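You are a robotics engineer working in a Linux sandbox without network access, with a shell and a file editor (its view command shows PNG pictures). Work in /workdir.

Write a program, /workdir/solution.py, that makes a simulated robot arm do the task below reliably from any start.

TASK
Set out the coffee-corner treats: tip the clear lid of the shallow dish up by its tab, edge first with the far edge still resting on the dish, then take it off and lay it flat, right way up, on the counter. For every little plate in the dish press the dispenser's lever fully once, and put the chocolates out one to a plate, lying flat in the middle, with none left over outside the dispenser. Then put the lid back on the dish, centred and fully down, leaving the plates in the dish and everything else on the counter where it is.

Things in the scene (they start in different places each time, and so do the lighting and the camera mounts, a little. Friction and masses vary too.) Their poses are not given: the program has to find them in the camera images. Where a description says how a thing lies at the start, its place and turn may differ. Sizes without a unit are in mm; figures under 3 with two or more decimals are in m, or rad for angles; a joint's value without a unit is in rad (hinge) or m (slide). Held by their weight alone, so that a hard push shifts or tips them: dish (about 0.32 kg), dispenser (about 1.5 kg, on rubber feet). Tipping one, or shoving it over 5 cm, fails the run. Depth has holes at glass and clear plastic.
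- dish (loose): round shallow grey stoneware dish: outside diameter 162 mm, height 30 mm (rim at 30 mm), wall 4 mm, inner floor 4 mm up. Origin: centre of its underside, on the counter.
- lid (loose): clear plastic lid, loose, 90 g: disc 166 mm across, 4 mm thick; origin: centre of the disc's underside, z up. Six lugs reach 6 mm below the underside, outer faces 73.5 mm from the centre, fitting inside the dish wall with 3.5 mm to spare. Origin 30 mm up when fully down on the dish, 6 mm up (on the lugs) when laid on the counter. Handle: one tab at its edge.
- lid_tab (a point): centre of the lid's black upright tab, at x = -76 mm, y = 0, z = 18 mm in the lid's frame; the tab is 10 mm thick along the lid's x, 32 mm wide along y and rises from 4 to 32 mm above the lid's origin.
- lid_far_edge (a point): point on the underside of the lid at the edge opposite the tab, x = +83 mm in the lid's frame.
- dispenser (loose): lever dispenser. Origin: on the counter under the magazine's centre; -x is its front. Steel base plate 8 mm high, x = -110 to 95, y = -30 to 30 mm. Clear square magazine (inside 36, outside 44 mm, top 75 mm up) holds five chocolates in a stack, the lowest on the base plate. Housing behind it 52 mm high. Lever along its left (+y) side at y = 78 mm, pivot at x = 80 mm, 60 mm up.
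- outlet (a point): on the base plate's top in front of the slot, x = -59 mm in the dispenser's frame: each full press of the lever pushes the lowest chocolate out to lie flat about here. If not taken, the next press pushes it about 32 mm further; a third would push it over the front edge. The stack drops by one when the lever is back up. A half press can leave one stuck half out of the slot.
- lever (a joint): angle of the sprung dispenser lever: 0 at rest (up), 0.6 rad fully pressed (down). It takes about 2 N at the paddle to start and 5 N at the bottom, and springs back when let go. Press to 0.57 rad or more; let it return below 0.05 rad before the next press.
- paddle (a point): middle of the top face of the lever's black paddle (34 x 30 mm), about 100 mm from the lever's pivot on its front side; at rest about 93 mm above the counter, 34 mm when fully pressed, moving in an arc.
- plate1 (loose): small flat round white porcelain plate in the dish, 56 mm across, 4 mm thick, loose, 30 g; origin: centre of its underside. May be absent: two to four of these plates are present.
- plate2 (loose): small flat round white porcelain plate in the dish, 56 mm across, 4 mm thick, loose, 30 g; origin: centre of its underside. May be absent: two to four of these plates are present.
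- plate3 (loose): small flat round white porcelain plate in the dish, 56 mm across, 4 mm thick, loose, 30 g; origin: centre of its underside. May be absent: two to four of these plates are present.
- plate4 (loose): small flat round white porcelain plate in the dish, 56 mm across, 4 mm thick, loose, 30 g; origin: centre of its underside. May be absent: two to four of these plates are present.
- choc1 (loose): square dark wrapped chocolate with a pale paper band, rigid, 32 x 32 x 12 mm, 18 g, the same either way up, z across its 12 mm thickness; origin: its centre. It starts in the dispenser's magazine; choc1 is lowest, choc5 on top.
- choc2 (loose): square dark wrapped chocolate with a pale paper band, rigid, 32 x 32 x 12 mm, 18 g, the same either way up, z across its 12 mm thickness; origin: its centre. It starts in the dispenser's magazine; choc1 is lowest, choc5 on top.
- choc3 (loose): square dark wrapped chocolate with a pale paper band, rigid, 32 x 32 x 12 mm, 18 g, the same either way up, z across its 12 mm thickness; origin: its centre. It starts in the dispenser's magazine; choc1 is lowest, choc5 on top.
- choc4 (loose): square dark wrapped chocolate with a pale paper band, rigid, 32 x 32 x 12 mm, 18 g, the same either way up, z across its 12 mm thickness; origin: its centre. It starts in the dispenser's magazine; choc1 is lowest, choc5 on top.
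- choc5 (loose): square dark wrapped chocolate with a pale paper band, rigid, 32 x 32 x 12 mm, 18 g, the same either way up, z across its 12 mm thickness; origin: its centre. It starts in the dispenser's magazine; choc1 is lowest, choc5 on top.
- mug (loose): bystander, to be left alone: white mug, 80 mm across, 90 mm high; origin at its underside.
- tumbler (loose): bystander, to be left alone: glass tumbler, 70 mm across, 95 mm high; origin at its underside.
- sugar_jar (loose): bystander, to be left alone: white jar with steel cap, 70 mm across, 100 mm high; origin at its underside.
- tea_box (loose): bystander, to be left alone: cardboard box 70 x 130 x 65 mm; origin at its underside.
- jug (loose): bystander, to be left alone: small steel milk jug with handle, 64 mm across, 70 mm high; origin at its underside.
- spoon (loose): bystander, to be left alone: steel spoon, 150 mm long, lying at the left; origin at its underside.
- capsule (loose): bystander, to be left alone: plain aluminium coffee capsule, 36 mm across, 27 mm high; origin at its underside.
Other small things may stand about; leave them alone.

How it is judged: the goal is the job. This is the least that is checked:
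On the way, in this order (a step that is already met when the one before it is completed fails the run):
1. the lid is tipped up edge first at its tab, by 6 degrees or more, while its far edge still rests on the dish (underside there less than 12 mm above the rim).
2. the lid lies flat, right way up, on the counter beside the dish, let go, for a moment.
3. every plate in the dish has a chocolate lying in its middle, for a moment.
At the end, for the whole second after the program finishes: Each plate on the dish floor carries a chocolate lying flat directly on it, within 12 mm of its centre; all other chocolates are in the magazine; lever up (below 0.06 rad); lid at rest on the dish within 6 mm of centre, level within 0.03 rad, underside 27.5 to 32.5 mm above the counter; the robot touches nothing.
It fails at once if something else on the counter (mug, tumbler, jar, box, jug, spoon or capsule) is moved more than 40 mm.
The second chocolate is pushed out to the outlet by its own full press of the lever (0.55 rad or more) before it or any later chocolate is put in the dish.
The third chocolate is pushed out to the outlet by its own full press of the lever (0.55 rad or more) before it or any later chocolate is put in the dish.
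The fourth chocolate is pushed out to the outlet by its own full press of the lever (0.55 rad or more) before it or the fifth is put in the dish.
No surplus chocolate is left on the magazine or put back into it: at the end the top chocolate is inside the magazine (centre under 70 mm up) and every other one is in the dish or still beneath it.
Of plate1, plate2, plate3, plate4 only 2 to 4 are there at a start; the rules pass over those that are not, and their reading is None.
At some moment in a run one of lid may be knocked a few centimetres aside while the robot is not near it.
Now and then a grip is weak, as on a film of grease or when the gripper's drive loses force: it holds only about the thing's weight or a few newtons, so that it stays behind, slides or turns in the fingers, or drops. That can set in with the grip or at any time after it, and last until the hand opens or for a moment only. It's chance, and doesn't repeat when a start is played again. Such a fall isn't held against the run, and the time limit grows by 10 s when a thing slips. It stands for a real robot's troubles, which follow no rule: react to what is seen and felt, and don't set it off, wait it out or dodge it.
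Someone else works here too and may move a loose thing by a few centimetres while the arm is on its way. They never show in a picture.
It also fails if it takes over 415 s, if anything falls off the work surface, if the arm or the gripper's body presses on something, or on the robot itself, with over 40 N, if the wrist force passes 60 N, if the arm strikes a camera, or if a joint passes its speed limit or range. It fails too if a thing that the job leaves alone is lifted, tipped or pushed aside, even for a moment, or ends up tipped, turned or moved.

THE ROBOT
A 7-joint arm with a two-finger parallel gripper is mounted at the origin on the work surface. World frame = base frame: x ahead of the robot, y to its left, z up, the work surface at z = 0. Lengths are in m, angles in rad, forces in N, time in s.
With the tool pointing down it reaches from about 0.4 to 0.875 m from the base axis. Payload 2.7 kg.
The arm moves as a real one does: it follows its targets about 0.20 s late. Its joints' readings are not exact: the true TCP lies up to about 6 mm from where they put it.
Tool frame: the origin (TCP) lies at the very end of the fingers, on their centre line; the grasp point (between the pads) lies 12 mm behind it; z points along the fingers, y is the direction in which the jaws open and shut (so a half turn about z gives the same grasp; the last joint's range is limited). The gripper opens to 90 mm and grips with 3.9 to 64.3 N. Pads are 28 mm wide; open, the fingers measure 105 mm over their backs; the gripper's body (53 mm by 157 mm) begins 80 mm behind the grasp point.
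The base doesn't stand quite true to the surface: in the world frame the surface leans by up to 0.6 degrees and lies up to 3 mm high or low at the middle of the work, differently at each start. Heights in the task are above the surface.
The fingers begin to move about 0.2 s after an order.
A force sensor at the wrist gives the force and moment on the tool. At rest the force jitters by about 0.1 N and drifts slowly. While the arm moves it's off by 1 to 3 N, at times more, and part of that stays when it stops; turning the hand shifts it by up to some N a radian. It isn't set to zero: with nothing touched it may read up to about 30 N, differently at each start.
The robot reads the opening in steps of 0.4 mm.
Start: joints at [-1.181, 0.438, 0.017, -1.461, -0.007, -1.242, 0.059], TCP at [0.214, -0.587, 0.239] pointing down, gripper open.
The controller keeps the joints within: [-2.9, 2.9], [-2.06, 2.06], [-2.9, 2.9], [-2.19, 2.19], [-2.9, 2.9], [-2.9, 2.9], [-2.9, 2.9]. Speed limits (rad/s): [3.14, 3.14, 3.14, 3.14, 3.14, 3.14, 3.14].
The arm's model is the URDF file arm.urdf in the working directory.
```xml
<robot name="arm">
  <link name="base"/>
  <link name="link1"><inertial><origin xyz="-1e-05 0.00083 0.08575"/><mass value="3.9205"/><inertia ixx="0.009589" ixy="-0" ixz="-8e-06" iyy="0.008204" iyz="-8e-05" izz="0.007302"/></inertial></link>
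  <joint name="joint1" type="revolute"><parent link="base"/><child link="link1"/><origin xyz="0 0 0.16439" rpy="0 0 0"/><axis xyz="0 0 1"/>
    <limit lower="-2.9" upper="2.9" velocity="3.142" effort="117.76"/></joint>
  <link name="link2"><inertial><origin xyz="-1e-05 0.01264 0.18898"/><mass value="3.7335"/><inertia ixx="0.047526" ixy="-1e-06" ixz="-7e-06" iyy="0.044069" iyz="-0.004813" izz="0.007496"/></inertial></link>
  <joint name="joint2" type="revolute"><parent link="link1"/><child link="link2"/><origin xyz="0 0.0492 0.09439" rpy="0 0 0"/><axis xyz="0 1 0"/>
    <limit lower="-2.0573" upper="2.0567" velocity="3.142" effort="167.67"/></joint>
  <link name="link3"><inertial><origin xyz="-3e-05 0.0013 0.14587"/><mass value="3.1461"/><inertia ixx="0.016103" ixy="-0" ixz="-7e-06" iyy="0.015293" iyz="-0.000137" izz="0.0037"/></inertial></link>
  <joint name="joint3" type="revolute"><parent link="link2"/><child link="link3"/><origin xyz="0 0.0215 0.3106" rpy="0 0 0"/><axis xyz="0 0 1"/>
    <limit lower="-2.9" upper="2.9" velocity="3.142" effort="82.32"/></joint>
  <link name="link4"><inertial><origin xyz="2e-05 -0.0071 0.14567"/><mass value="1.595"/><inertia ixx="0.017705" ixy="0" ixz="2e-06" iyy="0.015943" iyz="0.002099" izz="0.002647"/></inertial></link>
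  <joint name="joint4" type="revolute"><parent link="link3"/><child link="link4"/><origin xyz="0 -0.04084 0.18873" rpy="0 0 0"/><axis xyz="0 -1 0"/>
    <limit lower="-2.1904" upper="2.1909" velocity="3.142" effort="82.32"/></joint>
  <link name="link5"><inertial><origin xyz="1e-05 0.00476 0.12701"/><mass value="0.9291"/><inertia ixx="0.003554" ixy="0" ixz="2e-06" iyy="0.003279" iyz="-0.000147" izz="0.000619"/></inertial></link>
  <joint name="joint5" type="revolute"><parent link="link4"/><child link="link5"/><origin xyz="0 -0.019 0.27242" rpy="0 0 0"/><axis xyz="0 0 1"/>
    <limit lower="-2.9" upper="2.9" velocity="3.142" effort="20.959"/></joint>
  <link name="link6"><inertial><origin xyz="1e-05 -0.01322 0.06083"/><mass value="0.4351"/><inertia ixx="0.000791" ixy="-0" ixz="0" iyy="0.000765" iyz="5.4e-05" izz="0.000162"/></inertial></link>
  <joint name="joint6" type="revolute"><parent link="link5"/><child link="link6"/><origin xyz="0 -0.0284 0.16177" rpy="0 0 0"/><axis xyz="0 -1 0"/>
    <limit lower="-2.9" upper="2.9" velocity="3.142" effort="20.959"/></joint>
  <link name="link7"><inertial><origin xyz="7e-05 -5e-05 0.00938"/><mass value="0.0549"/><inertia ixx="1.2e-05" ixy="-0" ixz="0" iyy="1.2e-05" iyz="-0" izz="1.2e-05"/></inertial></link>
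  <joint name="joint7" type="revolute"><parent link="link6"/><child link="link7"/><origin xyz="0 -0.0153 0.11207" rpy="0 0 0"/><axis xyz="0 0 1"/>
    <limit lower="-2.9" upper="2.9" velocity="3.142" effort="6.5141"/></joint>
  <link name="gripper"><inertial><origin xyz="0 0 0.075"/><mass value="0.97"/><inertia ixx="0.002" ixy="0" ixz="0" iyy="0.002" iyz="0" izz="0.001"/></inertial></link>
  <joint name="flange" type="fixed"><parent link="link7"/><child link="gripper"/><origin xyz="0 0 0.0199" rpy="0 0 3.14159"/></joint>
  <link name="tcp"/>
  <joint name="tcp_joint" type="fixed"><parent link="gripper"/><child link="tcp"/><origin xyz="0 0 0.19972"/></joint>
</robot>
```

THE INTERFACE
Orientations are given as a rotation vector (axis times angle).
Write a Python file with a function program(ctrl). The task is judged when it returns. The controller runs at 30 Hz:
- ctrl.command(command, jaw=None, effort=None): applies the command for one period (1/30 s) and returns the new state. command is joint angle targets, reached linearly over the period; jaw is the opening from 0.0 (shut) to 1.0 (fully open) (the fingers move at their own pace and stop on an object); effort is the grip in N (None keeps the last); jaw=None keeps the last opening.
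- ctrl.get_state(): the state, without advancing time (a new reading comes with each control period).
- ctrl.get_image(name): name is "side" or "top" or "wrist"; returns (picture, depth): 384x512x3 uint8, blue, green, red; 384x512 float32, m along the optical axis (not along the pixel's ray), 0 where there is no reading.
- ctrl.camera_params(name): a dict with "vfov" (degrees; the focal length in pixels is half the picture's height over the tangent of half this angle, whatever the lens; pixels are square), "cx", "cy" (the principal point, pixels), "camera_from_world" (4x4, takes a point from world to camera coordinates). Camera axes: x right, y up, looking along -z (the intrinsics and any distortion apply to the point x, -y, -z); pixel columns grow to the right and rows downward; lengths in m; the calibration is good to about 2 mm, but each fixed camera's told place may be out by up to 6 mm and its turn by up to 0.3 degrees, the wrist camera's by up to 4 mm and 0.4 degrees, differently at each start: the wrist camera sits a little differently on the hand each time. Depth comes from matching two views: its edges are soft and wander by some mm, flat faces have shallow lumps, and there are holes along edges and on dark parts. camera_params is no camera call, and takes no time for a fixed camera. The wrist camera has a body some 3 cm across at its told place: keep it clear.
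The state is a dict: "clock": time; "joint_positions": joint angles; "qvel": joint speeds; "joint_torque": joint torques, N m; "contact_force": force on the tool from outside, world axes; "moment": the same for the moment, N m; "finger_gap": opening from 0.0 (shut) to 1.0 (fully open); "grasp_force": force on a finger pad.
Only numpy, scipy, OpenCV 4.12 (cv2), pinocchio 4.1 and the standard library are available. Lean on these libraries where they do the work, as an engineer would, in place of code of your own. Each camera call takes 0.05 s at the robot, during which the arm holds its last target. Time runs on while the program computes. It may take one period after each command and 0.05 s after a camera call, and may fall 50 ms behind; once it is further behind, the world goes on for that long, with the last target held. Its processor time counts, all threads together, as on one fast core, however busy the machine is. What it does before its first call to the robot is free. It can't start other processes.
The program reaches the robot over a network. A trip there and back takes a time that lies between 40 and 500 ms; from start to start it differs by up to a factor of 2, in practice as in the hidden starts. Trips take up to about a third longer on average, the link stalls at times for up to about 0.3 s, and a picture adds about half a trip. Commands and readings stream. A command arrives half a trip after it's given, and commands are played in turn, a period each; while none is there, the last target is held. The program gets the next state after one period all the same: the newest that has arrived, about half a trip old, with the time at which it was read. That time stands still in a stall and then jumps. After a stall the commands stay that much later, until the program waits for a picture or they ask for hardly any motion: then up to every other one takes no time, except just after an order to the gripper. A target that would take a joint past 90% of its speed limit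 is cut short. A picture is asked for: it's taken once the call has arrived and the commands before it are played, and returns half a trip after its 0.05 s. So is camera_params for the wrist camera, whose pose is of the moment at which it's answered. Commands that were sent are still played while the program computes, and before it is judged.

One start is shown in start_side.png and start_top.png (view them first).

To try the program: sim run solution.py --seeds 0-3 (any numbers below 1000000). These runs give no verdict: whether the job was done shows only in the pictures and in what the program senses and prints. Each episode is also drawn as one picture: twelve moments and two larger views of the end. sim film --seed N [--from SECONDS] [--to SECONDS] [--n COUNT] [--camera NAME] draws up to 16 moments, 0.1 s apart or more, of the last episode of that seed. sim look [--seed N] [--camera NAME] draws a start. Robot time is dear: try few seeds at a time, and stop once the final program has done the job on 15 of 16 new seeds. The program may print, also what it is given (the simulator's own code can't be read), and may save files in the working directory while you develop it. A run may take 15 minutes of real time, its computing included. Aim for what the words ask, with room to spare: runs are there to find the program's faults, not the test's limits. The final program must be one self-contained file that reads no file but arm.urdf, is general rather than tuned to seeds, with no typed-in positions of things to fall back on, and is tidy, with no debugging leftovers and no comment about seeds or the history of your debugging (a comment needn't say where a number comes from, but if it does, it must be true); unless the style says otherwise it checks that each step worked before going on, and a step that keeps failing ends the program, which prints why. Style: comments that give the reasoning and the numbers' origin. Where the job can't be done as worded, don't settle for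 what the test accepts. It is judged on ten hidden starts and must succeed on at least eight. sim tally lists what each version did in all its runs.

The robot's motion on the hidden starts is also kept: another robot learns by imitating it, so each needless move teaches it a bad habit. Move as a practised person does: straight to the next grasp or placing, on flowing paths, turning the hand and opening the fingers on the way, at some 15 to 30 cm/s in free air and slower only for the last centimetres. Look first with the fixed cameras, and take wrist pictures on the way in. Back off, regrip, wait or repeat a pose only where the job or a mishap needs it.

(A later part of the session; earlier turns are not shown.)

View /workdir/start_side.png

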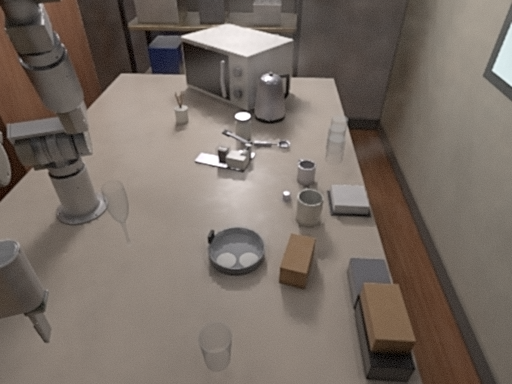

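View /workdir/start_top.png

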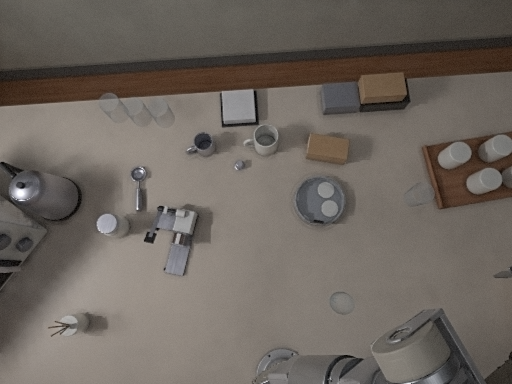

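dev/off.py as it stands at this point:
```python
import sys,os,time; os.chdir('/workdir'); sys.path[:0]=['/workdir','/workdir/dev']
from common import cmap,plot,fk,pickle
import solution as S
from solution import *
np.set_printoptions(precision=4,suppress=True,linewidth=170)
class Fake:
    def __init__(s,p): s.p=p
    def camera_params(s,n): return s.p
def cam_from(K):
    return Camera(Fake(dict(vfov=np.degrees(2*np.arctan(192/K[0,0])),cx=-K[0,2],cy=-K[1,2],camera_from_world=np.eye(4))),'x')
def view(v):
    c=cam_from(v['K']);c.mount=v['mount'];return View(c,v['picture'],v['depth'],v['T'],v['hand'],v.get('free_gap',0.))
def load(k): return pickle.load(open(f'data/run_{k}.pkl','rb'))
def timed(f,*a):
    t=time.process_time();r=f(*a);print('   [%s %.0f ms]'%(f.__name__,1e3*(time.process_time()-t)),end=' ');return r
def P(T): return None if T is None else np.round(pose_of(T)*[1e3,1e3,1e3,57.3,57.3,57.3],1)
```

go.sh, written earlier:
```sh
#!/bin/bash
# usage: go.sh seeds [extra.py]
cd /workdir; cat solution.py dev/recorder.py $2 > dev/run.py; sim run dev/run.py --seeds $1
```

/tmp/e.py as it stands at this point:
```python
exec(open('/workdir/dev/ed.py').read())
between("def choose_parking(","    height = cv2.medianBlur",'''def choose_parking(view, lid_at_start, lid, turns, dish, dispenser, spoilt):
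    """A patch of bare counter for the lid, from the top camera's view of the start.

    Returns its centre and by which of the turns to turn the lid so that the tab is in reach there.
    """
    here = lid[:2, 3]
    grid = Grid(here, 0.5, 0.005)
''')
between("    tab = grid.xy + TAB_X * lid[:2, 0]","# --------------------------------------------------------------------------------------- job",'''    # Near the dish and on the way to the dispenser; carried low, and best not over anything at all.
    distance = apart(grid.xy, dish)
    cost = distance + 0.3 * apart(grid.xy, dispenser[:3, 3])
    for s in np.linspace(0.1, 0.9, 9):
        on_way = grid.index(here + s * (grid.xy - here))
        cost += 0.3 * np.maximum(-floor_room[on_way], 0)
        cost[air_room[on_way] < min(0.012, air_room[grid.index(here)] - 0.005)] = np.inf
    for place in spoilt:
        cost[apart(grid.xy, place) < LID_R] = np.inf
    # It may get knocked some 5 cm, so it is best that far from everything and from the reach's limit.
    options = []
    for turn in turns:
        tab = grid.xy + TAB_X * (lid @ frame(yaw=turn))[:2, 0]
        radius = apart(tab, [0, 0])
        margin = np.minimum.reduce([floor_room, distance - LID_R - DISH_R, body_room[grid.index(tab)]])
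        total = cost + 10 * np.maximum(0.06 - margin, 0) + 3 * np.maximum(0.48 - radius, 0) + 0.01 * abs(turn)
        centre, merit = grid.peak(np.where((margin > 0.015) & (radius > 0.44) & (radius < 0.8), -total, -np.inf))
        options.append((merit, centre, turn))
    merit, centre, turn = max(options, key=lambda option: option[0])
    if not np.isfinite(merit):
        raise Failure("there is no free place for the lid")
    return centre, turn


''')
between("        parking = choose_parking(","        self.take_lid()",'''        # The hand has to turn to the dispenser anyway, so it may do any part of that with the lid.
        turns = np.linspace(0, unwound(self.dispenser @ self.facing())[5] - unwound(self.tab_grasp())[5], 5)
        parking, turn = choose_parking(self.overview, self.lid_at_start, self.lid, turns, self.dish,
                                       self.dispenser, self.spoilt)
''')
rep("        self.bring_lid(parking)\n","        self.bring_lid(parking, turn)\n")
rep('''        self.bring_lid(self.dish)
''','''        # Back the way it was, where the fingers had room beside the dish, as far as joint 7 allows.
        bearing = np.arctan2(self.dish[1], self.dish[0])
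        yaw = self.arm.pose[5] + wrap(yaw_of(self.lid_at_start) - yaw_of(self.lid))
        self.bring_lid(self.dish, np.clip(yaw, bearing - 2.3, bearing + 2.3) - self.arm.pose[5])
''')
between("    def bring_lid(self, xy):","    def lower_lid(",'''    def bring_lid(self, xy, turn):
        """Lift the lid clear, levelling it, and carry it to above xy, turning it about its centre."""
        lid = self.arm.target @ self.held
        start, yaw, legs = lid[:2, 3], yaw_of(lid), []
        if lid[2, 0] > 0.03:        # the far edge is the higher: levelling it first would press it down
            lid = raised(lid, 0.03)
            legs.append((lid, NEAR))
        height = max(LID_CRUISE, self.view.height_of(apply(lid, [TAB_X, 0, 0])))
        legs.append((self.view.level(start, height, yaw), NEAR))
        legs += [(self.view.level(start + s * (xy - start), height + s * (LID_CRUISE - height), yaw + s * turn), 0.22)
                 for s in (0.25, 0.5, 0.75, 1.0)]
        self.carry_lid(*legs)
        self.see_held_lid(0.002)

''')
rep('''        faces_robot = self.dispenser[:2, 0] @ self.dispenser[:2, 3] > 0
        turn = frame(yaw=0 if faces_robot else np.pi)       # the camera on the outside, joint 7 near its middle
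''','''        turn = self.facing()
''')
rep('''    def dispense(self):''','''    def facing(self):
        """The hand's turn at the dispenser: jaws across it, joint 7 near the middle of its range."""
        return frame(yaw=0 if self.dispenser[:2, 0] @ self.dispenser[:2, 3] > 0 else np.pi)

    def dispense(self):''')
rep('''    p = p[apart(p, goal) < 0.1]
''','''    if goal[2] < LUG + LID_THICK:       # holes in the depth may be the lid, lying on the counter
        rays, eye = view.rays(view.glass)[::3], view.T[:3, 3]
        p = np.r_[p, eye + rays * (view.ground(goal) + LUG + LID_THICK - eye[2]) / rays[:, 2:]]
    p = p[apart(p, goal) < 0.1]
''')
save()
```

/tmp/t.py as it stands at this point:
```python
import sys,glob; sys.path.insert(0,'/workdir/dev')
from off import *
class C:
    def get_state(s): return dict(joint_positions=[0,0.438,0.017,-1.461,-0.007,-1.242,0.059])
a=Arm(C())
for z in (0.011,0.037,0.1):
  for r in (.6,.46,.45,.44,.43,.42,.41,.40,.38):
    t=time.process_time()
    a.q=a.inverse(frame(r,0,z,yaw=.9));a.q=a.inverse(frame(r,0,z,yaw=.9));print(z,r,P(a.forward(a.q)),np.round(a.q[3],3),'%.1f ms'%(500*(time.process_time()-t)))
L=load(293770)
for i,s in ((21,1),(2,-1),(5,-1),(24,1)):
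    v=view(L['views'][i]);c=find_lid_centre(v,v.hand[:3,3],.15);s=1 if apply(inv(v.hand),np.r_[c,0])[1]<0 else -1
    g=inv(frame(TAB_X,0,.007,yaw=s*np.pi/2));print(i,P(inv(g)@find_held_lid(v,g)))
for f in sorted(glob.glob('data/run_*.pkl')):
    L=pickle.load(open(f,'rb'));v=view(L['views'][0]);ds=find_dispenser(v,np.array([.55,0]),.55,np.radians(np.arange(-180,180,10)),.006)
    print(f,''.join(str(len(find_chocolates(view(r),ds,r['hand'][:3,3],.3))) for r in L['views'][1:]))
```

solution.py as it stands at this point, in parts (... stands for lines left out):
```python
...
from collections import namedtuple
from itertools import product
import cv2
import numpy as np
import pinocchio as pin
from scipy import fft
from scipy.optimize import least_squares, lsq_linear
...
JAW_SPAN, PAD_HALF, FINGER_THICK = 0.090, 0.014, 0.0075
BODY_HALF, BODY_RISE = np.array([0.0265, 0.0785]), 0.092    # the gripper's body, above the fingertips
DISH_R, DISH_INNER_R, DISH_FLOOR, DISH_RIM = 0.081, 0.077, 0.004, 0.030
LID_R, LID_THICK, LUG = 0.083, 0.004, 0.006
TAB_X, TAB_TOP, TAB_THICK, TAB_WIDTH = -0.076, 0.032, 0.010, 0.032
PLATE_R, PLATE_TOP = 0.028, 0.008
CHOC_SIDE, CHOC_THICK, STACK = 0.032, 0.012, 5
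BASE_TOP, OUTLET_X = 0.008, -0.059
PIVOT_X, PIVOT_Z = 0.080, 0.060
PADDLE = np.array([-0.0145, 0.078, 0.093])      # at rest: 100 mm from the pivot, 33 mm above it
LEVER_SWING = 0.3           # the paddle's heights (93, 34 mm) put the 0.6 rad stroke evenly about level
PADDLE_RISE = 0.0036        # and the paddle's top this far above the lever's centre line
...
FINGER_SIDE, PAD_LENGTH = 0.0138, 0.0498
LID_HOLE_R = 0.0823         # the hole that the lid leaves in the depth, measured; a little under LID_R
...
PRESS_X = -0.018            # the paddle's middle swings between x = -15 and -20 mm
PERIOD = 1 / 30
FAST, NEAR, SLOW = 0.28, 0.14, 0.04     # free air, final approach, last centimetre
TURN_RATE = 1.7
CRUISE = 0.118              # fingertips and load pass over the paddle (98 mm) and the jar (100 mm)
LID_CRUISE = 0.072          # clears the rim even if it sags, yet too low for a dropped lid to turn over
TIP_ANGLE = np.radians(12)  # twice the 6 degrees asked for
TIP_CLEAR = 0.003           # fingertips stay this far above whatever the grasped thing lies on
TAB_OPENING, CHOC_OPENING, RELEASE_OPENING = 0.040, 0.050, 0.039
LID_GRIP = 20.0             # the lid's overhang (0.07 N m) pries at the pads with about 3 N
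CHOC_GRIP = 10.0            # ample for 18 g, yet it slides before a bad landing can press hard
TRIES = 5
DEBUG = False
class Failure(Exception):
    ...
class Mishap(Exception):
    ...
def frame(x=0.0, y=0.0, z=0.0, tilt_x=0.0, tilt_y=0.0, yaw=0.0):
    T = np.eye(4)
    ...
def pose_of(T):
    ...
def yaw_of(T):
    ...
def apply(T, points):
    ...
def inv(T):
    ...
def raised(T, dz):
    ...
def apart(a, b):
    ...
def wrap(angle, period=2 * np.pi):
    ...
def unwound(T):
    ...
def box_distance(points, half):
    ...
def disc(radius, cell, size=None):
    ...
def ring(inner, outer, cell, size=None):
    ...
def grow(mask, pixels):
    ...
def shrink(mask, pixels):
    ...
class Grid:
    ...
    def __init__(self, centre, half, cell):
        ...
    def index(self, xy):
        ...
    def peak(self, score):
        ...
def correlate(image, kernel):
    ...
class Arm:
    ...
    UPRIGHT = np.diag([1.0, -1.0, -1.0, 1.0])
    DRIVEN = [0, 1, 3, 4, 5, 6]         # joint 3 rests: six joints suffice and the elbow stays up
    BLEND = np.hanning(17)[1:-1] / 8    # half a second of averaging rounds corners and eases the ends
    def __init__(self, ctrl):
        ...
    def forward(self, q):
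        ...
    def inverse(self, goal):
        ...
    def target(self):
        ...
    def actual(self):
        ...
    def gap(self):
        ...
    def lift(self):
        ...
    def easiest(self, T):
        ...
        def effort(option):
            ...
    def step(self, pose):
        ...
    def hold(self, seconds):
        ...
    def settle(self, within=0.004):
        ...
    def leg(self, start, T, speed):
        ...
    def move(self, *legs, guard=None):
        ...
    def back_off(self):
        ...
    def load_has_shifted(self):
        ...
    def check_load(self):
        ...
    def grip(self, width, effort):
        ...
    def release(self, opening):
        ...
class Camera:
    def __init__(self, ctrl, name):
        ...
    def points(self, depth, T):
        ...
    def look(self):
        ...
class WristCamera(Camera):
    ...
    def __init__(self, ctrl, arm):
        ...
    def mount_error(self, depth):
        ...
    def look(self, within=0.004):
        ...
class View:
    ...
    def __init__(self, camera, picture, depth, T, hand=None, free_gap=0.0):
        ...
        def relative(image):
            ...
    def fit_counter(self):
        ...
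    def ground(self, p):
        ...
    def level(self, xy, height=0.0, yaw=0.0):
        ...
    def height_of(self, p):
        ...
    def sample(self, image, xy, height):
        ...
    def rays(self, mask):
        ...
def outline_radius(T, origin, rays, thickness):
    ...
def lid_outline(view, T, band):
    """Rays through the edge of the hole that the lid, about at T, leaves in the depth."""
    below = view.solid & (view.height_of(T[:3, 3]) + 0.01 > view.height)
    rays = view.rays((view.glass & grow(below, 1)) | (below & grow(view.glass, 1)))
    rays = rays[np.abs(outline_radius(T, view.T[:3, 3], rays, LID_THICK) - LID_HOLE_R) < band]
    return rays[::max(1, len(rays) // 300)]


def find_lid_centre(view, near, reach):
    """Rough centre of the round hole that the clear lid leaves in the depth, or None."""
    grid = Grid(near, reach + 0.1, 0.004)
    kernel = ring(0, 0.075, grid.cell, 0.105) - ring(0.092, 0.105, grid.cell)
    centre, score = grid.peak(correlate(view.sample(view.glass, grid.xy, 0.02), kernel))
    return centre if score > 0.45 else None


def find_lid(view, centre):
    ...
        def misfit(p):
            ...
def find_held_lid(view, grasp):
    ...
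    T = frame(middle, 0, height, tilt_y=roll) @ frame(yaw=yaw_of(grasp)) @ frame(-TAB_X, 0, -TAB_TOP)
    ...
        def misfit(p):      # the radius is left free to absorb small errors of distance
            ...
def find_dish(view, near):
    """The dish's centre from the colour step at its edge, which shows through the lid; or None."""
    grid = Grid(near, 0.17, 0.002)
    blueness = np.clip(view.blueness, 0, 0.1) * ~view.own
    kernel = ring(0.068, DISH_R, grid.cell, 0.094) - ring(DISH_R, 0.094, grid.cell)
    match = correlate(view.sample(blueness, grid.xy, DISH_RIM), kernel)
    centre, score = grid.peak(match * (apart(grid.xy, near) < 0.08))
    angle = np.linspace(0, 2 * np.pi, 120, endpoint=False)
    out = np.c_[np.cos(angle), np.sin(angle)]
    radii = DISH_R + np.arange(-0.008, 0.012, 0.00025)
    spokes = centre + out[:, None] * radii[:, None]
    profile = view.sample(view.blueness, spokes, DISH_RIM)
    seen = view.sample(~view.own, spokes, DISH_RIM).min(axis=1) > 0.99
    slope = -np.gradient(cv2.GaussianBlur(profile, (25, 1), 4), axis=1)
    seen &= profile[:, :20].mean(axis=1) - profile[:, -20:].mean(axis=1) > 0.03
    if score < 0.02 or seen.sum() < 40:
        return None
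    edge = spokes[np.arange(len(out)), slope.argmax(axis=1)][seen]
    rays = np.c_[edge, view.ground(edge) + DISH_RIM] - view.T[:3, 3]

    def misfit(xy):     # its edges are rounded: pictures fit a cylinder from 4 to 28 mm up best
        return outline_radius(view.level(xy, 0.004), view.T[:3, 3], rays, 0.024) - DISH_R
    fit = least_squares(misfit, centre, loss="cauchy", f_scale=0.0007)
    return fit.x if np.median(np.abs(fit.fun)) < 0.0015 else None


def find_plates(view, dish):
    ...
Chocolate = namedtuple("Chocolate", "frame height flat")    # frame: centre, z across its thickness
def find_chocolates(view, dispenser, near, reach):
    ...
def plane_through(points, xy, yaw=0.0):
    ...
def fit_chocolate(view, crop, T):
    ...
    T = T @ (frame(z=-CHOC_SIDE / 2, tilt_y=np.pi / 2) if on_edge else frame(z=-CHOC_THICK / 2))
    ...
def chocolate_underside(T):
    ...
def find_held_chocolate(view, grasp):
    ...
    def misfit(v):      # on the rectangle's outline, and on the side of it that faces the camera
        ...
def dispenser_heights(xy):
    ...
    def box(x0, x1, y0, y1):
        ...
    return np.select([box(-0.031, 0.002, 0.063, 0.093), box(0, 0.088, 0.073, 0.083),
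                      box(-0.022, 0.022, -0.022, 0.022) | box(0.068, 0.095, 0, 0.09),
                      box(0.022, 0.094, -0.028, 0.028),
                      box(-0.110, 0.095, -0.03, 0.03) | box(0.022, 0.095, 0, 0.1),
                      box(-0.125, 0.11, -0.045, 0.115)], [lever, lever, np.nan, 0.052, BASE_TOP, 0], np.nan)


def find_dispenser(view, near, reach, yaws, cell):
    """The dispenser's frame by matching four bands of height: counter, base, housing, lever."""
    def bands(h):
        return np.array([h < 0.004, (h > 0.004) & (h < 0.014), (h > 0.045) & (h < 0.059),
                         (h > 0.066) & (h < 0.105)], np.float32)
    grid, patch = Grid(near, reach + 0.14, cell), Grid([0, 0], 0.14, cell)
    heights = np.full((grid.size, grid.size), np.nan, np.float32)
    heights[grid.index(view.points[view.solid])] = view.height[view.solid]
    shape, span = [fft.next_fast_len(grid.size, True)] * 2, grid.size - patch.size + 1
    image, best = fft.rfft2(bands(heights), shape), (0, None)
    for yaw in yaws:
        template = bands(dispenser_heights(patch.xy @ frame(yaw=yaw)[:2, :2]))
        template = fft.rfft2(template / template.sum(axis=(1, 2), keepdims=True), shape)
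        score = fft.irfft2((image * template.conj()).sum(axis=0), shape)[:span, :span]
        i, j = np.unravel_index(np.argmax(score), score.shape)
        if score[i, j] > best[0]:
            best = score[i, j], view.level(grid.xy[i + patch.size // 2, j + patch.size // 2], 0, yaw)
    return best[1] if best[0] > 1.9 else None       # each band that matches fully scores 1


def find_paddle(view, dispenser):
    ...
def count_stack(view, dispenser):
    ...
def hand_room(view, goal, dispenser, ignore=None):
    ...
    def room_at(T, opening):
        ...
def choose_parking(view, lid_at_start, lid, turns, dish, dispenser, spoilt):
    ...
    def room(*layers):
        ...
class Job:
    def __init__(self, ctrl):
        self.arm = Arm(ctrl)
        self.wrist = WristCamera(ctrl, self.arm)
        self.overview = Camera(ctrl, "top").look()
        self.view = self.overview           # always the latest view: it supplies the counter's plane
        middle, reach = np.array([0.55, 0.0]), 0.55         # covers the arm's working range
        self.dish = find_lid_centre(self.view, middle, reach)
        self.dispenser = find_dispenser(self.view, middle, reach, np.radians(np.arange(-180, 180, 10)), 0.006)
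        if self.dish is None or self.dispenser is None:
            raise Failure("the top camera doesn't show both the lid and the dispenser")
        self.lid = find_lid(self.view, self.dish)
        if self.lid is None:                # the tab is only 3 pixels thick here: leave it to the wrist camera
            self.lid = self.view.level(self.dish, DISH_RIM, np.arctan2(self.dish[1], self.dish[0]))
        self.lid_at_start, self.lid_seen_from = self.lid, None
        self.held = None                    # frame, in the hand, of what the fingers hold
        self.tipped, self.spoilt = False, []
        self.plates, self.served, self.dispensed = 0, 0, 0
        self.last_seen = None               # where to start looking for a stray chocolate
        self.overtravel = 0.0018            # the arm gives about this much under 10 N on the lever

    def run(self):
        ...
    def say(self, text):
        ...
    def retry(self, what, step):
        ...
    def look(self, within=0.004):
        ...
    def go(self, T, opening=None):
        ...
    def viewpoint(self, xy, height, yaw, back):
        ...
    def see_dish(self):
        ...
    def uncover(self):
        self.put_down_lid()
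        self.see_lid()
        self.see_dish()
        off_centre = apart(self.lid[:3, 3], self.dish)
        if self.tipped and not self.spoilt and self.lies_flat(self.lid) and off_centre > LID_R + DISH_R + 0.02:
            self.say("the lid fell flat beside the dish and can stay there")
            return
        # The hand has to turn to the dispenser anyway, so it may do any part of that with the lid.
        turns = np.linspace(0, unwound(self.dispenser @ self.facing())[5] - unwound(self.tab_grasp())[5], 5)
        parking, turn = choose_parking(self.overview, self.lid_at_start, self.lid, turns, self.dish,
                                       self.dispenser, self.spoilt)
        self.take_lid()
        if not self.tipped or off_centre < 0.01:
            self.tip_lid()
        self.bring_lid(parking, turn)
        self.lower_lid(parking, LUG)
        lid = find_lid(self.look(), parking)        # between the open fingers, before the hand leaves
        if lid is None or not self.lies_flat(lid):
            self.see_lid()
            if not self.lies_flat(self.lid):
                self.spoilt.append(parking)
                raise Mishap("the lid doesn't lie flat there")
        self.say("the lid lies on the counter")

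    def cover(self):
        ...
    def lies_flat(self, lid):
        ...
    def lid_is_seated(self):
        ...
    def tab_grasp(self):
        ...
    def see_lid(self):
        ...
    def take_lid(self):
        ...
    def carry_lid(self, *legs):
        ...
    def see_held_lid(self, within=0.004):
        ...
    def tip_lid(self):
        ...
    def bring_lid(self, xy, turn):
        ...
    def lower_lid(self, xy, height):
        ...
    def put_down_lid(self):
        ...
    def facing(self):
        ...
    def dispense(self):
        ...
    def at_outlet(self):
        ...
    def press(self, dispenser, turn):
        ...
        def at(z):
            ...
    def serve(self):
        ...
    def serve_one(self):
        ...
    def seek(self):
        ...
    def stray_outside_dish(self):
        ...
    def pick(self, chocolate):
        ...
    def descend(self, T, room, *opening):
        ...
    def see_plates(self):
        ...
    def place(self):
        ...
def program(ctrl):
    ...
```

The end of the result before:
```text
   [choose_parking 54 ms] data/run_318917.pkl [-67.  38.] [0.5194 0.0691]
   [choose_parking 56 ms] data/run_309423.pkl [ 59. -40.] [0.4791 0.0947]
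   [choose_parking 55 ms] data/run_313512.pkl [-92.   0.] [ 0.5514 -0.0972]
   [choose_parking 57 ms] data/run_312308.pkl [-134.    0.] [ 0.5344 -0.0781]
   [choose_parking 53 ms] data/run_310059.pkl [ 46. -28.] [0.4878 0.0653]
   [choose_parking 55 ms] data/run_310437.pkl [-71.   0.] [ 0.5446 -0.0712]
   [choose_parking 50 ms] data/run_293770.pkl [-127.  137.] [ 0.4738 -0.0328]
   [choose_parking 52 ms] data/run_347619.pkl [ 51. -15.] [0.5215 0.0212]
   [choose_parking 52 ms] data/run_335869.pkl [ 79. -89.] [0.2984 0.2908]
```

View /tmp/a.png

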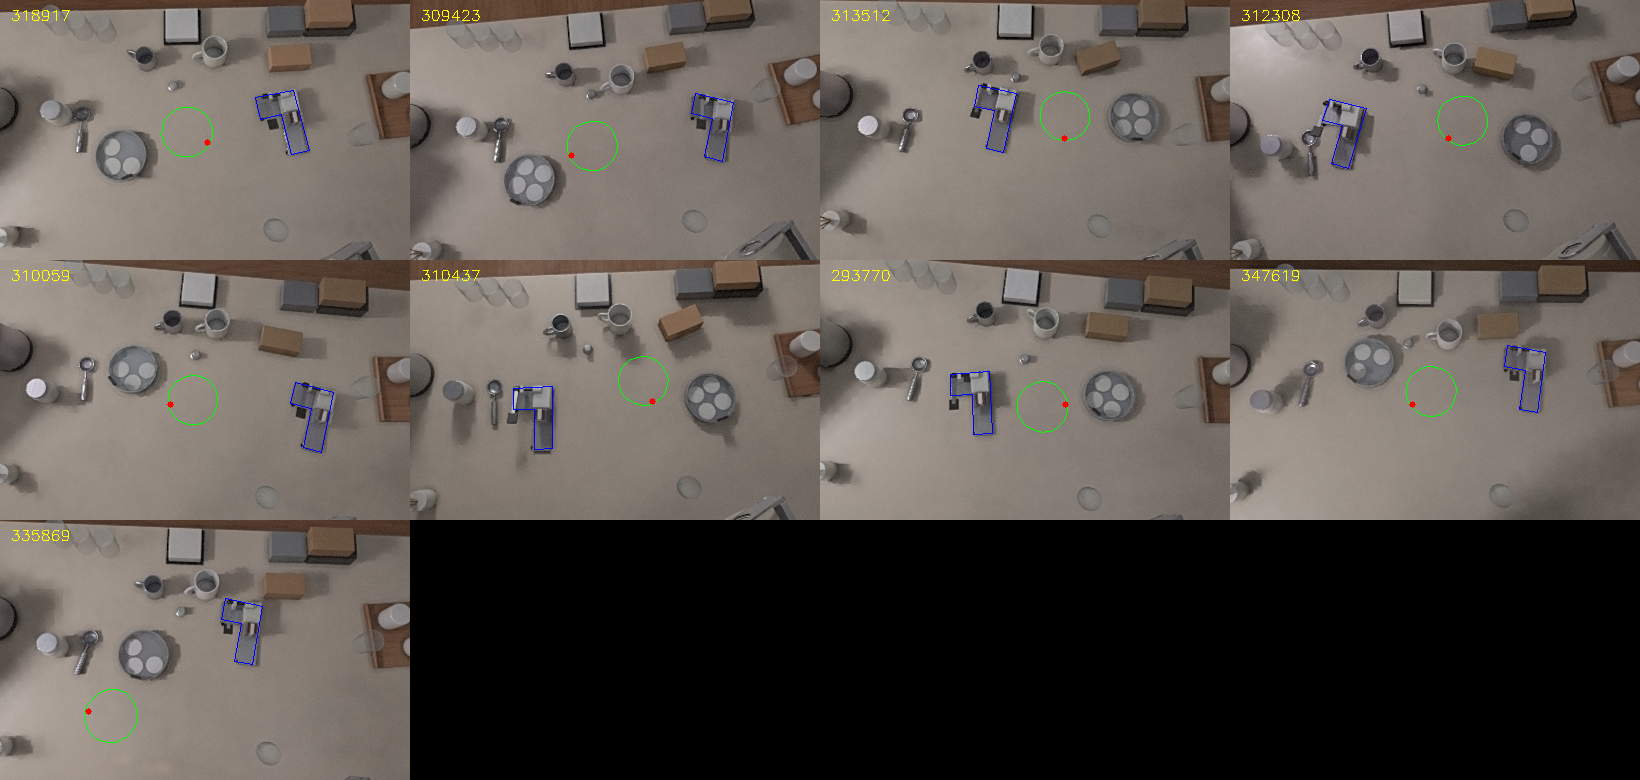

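```bash
cd /workdir; cat > /tmp/e.py <<'E'
exec(open('/workdir/dev/ed.py').read())
rep("wrap(yaw_of(self.lid_at_start) - yaw_of(self.lid))","wrap(self.yaw_on_dish - yaw_of(self.lid))")
rep("        self.tipped, self.spoilt = False, []\n","        self.tipped, self.yaw_on_dish, self.spoilt = False, None, []\n")
rep("        if not self.tipped or off_centre < 0.01:\n","        if not self.tipped or off_centre < 0.01:\n            self.yaw_on_dish = yaw_of(self.lid)\n")
save()
E
python3 /tmp/e.py; (echo 'DROPS=["edge",None,"outwall",None,"edge"]; EDGE_XY=(0.5,0.02)
_cp=choose_parking
def choose_parking(*a): return _cp(*a[:-1],[np.array([x,y]) for x in (.4,.45,.5,.55,.6) for y in (-.1,0,.1,.2)])'; cat dev/drops.py) > /tmp/f2.py;  dev/go.sh 5 /tmp/f2.py > /tmp/o.txt; grep -v "DBG left\|DBG disp" /tmp/o.txt
```

```text
seed 5: ran (120.41 s, 0.86 s of it while the program computed)
  peaks (forces smoothed over 0.04 s; joint_speed as a share of its limit): {'wrist_N': 11.56, 'joint_speed': 0.85}; upsets: ['lid knocked at 24.3 s']
  printed:
    mount error [ 2.57 -0.87 -0.63]
       4.3 s  DBG lid [ 449.3 -280.    25.5    0.3    0.2  -43.6]
       8.4 s  DBG held [ 0.4 -0.1  0.3 -0.  -0.  -0. ]
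       8.4 s  the lid is tipped by 12.8 degrees, far edge -2.0 mm from the rim
      11.7 s  DBG held [-0.8 -0.5 -0.1  0.   0.   0. ]
      14.1 s  DBG flat 0.4 5.8
      14.1 s  the lid lies on the counter
      21.5 s  DBG the lever is at its stop, with 10.8 N
      23.7 s  DBG pick [ 472.7  311.1   15.3    0.5    0.4 -102.7] 0.0144
    INJECT edge 25.5167
      39.8 s  serving a chocolate: injected drop: edge
      41.1 s  DBG pick [498.8  12.3  14.4 -88.   -5.8  92.9] 0.0159
      46.3 s  DBG plate [  4. -46.] []
      46.3 s  DBG plate [-44.  -3.] []
      46.3 s  DBG plate [47.  4.] []
      46.3 s  DBG held [0.2 0.  2.8] -89.4
      46.3 s  DBG room 20.6 turn 0
      54.4 s  DBG the lever is at its stop, with 10.7 N
      56.7 s  DBG pick [472.2 310.7  15.3   1.2  -0.   72.8] 0.0144
    INJECT outwall 58.5583
      64.1 s  serving a chocolate: injected drop: outwall
      65.7 s  DBG pick [ 565.1 -272.7    2.     0.7   -0.    81.1] 0.0059
      70.2 s  DBG plate [  5. -46.] [array([-0.4,  0.9, 14. ])]
      70.2 s  DBG plate [-44.  -3.] []
      70.2 s  DBG plate [47.  4.] []
      70.2 s  DBG held [0.8 0.  2.7] 0.2
      70.2 s  DBG room 6.6 turn 0
      78.2 s  DBG the lever is at its stop, with 9.3 N
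      80.5 s  DBG pick [472.4 311.3  15.2   0.6  -0.1  75. ] 0.0143
    INJECT edge 82.3
      96.6 s  serving a chocolate: injected drop: edge
      98.0 s  DBG pick [498.7  11.2  14.6 -92.9  -4.4  92.7] 0.0161
     103.1 s  DBG plate [  4. -46.] [array([-0. ,  1.7, 14. ])]
     103.1 s  DBG plate [-44.  -3.] []
     103.1 s  DBG plate [47.  4.] [array([-0.8, -0.5, 14. ])]
     103.1 s  DBG held [-0.7  0.   2.8] 89.7
     103.1 s  DBG room 4.1 turn -10
     107.1 s  DBG plate [-44.  -2.] [array([ 0.8, -1.5, 14. ])]
     107.1 s  DBG plate [  4. -46.] [array([-0.3,  1.2, 14.1])]
     107.1 s  DBG plate [47.  4.] [array([-1.1, -0.8, 14. ])]
     109.9 s  DBG lid [ 422.9 -497.6   -1.3    0.3    0.4   73.6]
     115.7 s  DBG held [-0.7  0.6 -0.1  0.  -0.   0. ]
     118.8 s  DBG lid [ 450.4 -279.3   26.4    0.3    0.2  -43.3]
     118.8 s  the lid is 1.8 mm off centre and 29.7 mm up
     118.8 s  done: 3 chocolates served and the lid back on
    log 312308
seed 5 drawn, picture: /workdir/pics/film_26_5.png
1 run
```

```bash
cd /workdir; cat > /tmp/f3.py <<'E'
def _low(j, xy, height):
    a=j.arm; goal=j.view.level(xy,height,yaw_of(j.lid)); j.carry_lid((raised(goal,0.012),NEAR)); a.hold(0.6); f0=a.lift
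    j.carry_lid((raised(goal,-0.007),SLOW)); F=[]
    for _ in range(30): a.hold(1/30); F.append(round(a.lift-f0,1))
    print("push",a.effort,F[::2]); raise Failure("test over")
Job.lower_lid=_low
LID_GRIP=12.0; TIP_CLEAR=0.011
_fh=Job.tip_lid
Job.tip_lid=lambda j: None
E
dev/go.sh 9 /tmp/f3.py | grep -v "DBG lid"; cat > /tmp/t.py <<'E'
import sys,glob; sys.path.insert(0,'/workdir/dev')
import off; from off import *
src=open('solution.py').read().replace("    return best[1] if best[0] > 1.9","    print('disp %.2f'%best[0],end=' ')\n    return best[1] if best[0] > 1.9").replace("    if score < 0.02 or seen.sum() < 40:","    print('[dish %.3f n=%d step %.3f]'%(score,seen.sum(),np.median((profile[:, :20].mean(axis=1) - profile[:, -20:].mean(axis=1))[seen])),end=' ')\n    if score < 0.02 or seen.sum() < 40:").replace("    return centre if score > 0.45","    print('lid %.2f'%score,end=' ')\n    return centre if score > 0.45")
G={};exec(src,G)
for f in sorted(glob.glob('data/run_*.pkl')):
    L=pickle.load(open(f,'rb'));v=view(L['views'][0]);m=np.array([.55,0]);Y=np.radians(np.arange(-180,180,10));print(f[-10:-4],end=' ')
    ds=G['find_dispenser'](v,m,.55,Y,.006);v.solid&=apart(v.points,ds[:3,3])>.14;G['find_dispenser'](v,m,.55,Y,.006);c=G['find_lid_centre'](v,m,.55)
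    for i in (1,-2,-1): G['find_dish'](view(L['views'][i]),c)
    q=np.array([s[2]['qvel'] for s in L['steps']]);k=np.unravel_index(np.abs(q).argmax(),q.shape);print('qvel %.2f j%d at %.1f'%(abs(q[k]),k[1]+1,L['steps'][k[0]][2]['clock']))
E
OPENBLAS_NUM_THREADS=1 python3 /tmp/t.py 2>/dev/null
```

```text
seed 9: ran (14.53 s, 0.46 s of it while the program computed)
  peaks (forces smoothed over 0.04 s; joint_speed as a share of its limit): {'wrist_N': 27.1, 'joint_speed': 0.42}
  printed:
    mount error [ 0.03 -1.45  2.22]
       9.4 s  DBG held [-0.3 -0.  -0.1  0.  -0.  -0. ]
    push 12.0 [np.float64(23.5), np.float64(26.3), np.float64(25.5), np.float64(25.9), np.float64(25.6), np.float64(26.8), np.float64(25.8), np.float64(27.2), np.float64(27.0), np.float64(27.3), np.float64(27.4), np.float64(27.3), np.float64(27.3), np.float64(27.4), np.float64(27.4)]
    Stopped: test over.
    log 319809
seed 9 drawn, picture: /workdir/pics/film_27_9.png
1 run
293770 disp 2.66 disp 1.72 lid 0.99 [dish 0.064 n=109 step 0.082] [dish 0.046 n=76 step 0.075] [dish 0.062 n=106 step 0.082] qvel 1.31 j7 at 20.8
309423 disp 2.48 disp 1.73 lid 1.00 [dish 0.064 n=107 step 0.082] [dish 0.046 n=77 step 0.075] [dish 0.063 n=107 step 0.080] qvel 2.17 j7 at 77.6
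310059 disp 2.52 disp 1.73 lid 1.00 [dish 0.067 n=105 step 0.090] [dish 0.045 n=72 step 0.083] [dish 0.067 n=106 step 0.090] qvel 1.47 j7 at 68.1
310437 disp 2.45 disp 1.77 lid 1.00 [dish 0.064 n=112 step 0.078] [dish 0.040 n=77 step 0.059] [dish 0.054 n=107 step 0.067] qvel 1.63 j7 at 72.8
312308 disp 2.35 disp 1.71 lid 0.99 [dish 0.061 n=108 step 0.080] [dish 0.040 n=73 step 0.075] [dish 0.060 n=108 step 0.078] qvel 2.67 j7 at 91.9
313512 disp 2.65 disp 1.73 lid 1.00 [dish 0.062 n=108 step 0.080] [dish 0.045 n=77 step 0.075] [dish 0.061 n=108 step 0.078] qvel 1.65 j7 at 79.1
318917 disp 2.50 disp 1.76 lid 1.00 [dish 0.060 n=106 step 0.079] [dish 0.042 n=73 step 0.083] [dish 0.059 n=107 step 0.075] qvel 1.21 j7 at 67.7
319809 disp 2.35 disp 1.79 lid 1.00 [dish 0.062 n=112 step 0.082] [dish 0.062 n=112 step 0.082] [dish 0.045 n=65 step 0.093] qvel 1.33 j7 at 8.1
335869 disp 2.48 disp 1.75 lid 1.00 [dish 0.062 n=108 step 0.078] [dish 0.044 n=77 step 0.072] [dish 0.059 n=107 step 0.077] qvel 1.88 j7 at 90.3
347619 disp 2.67 disp 1.72 lid 1.00 [dish 0.065 n=106 step 0.089] [dish 0.044 n=78 step 0.077] [dish 0.064 n=107 step 0.087] qvel 1.87 j7 at 85.7
```

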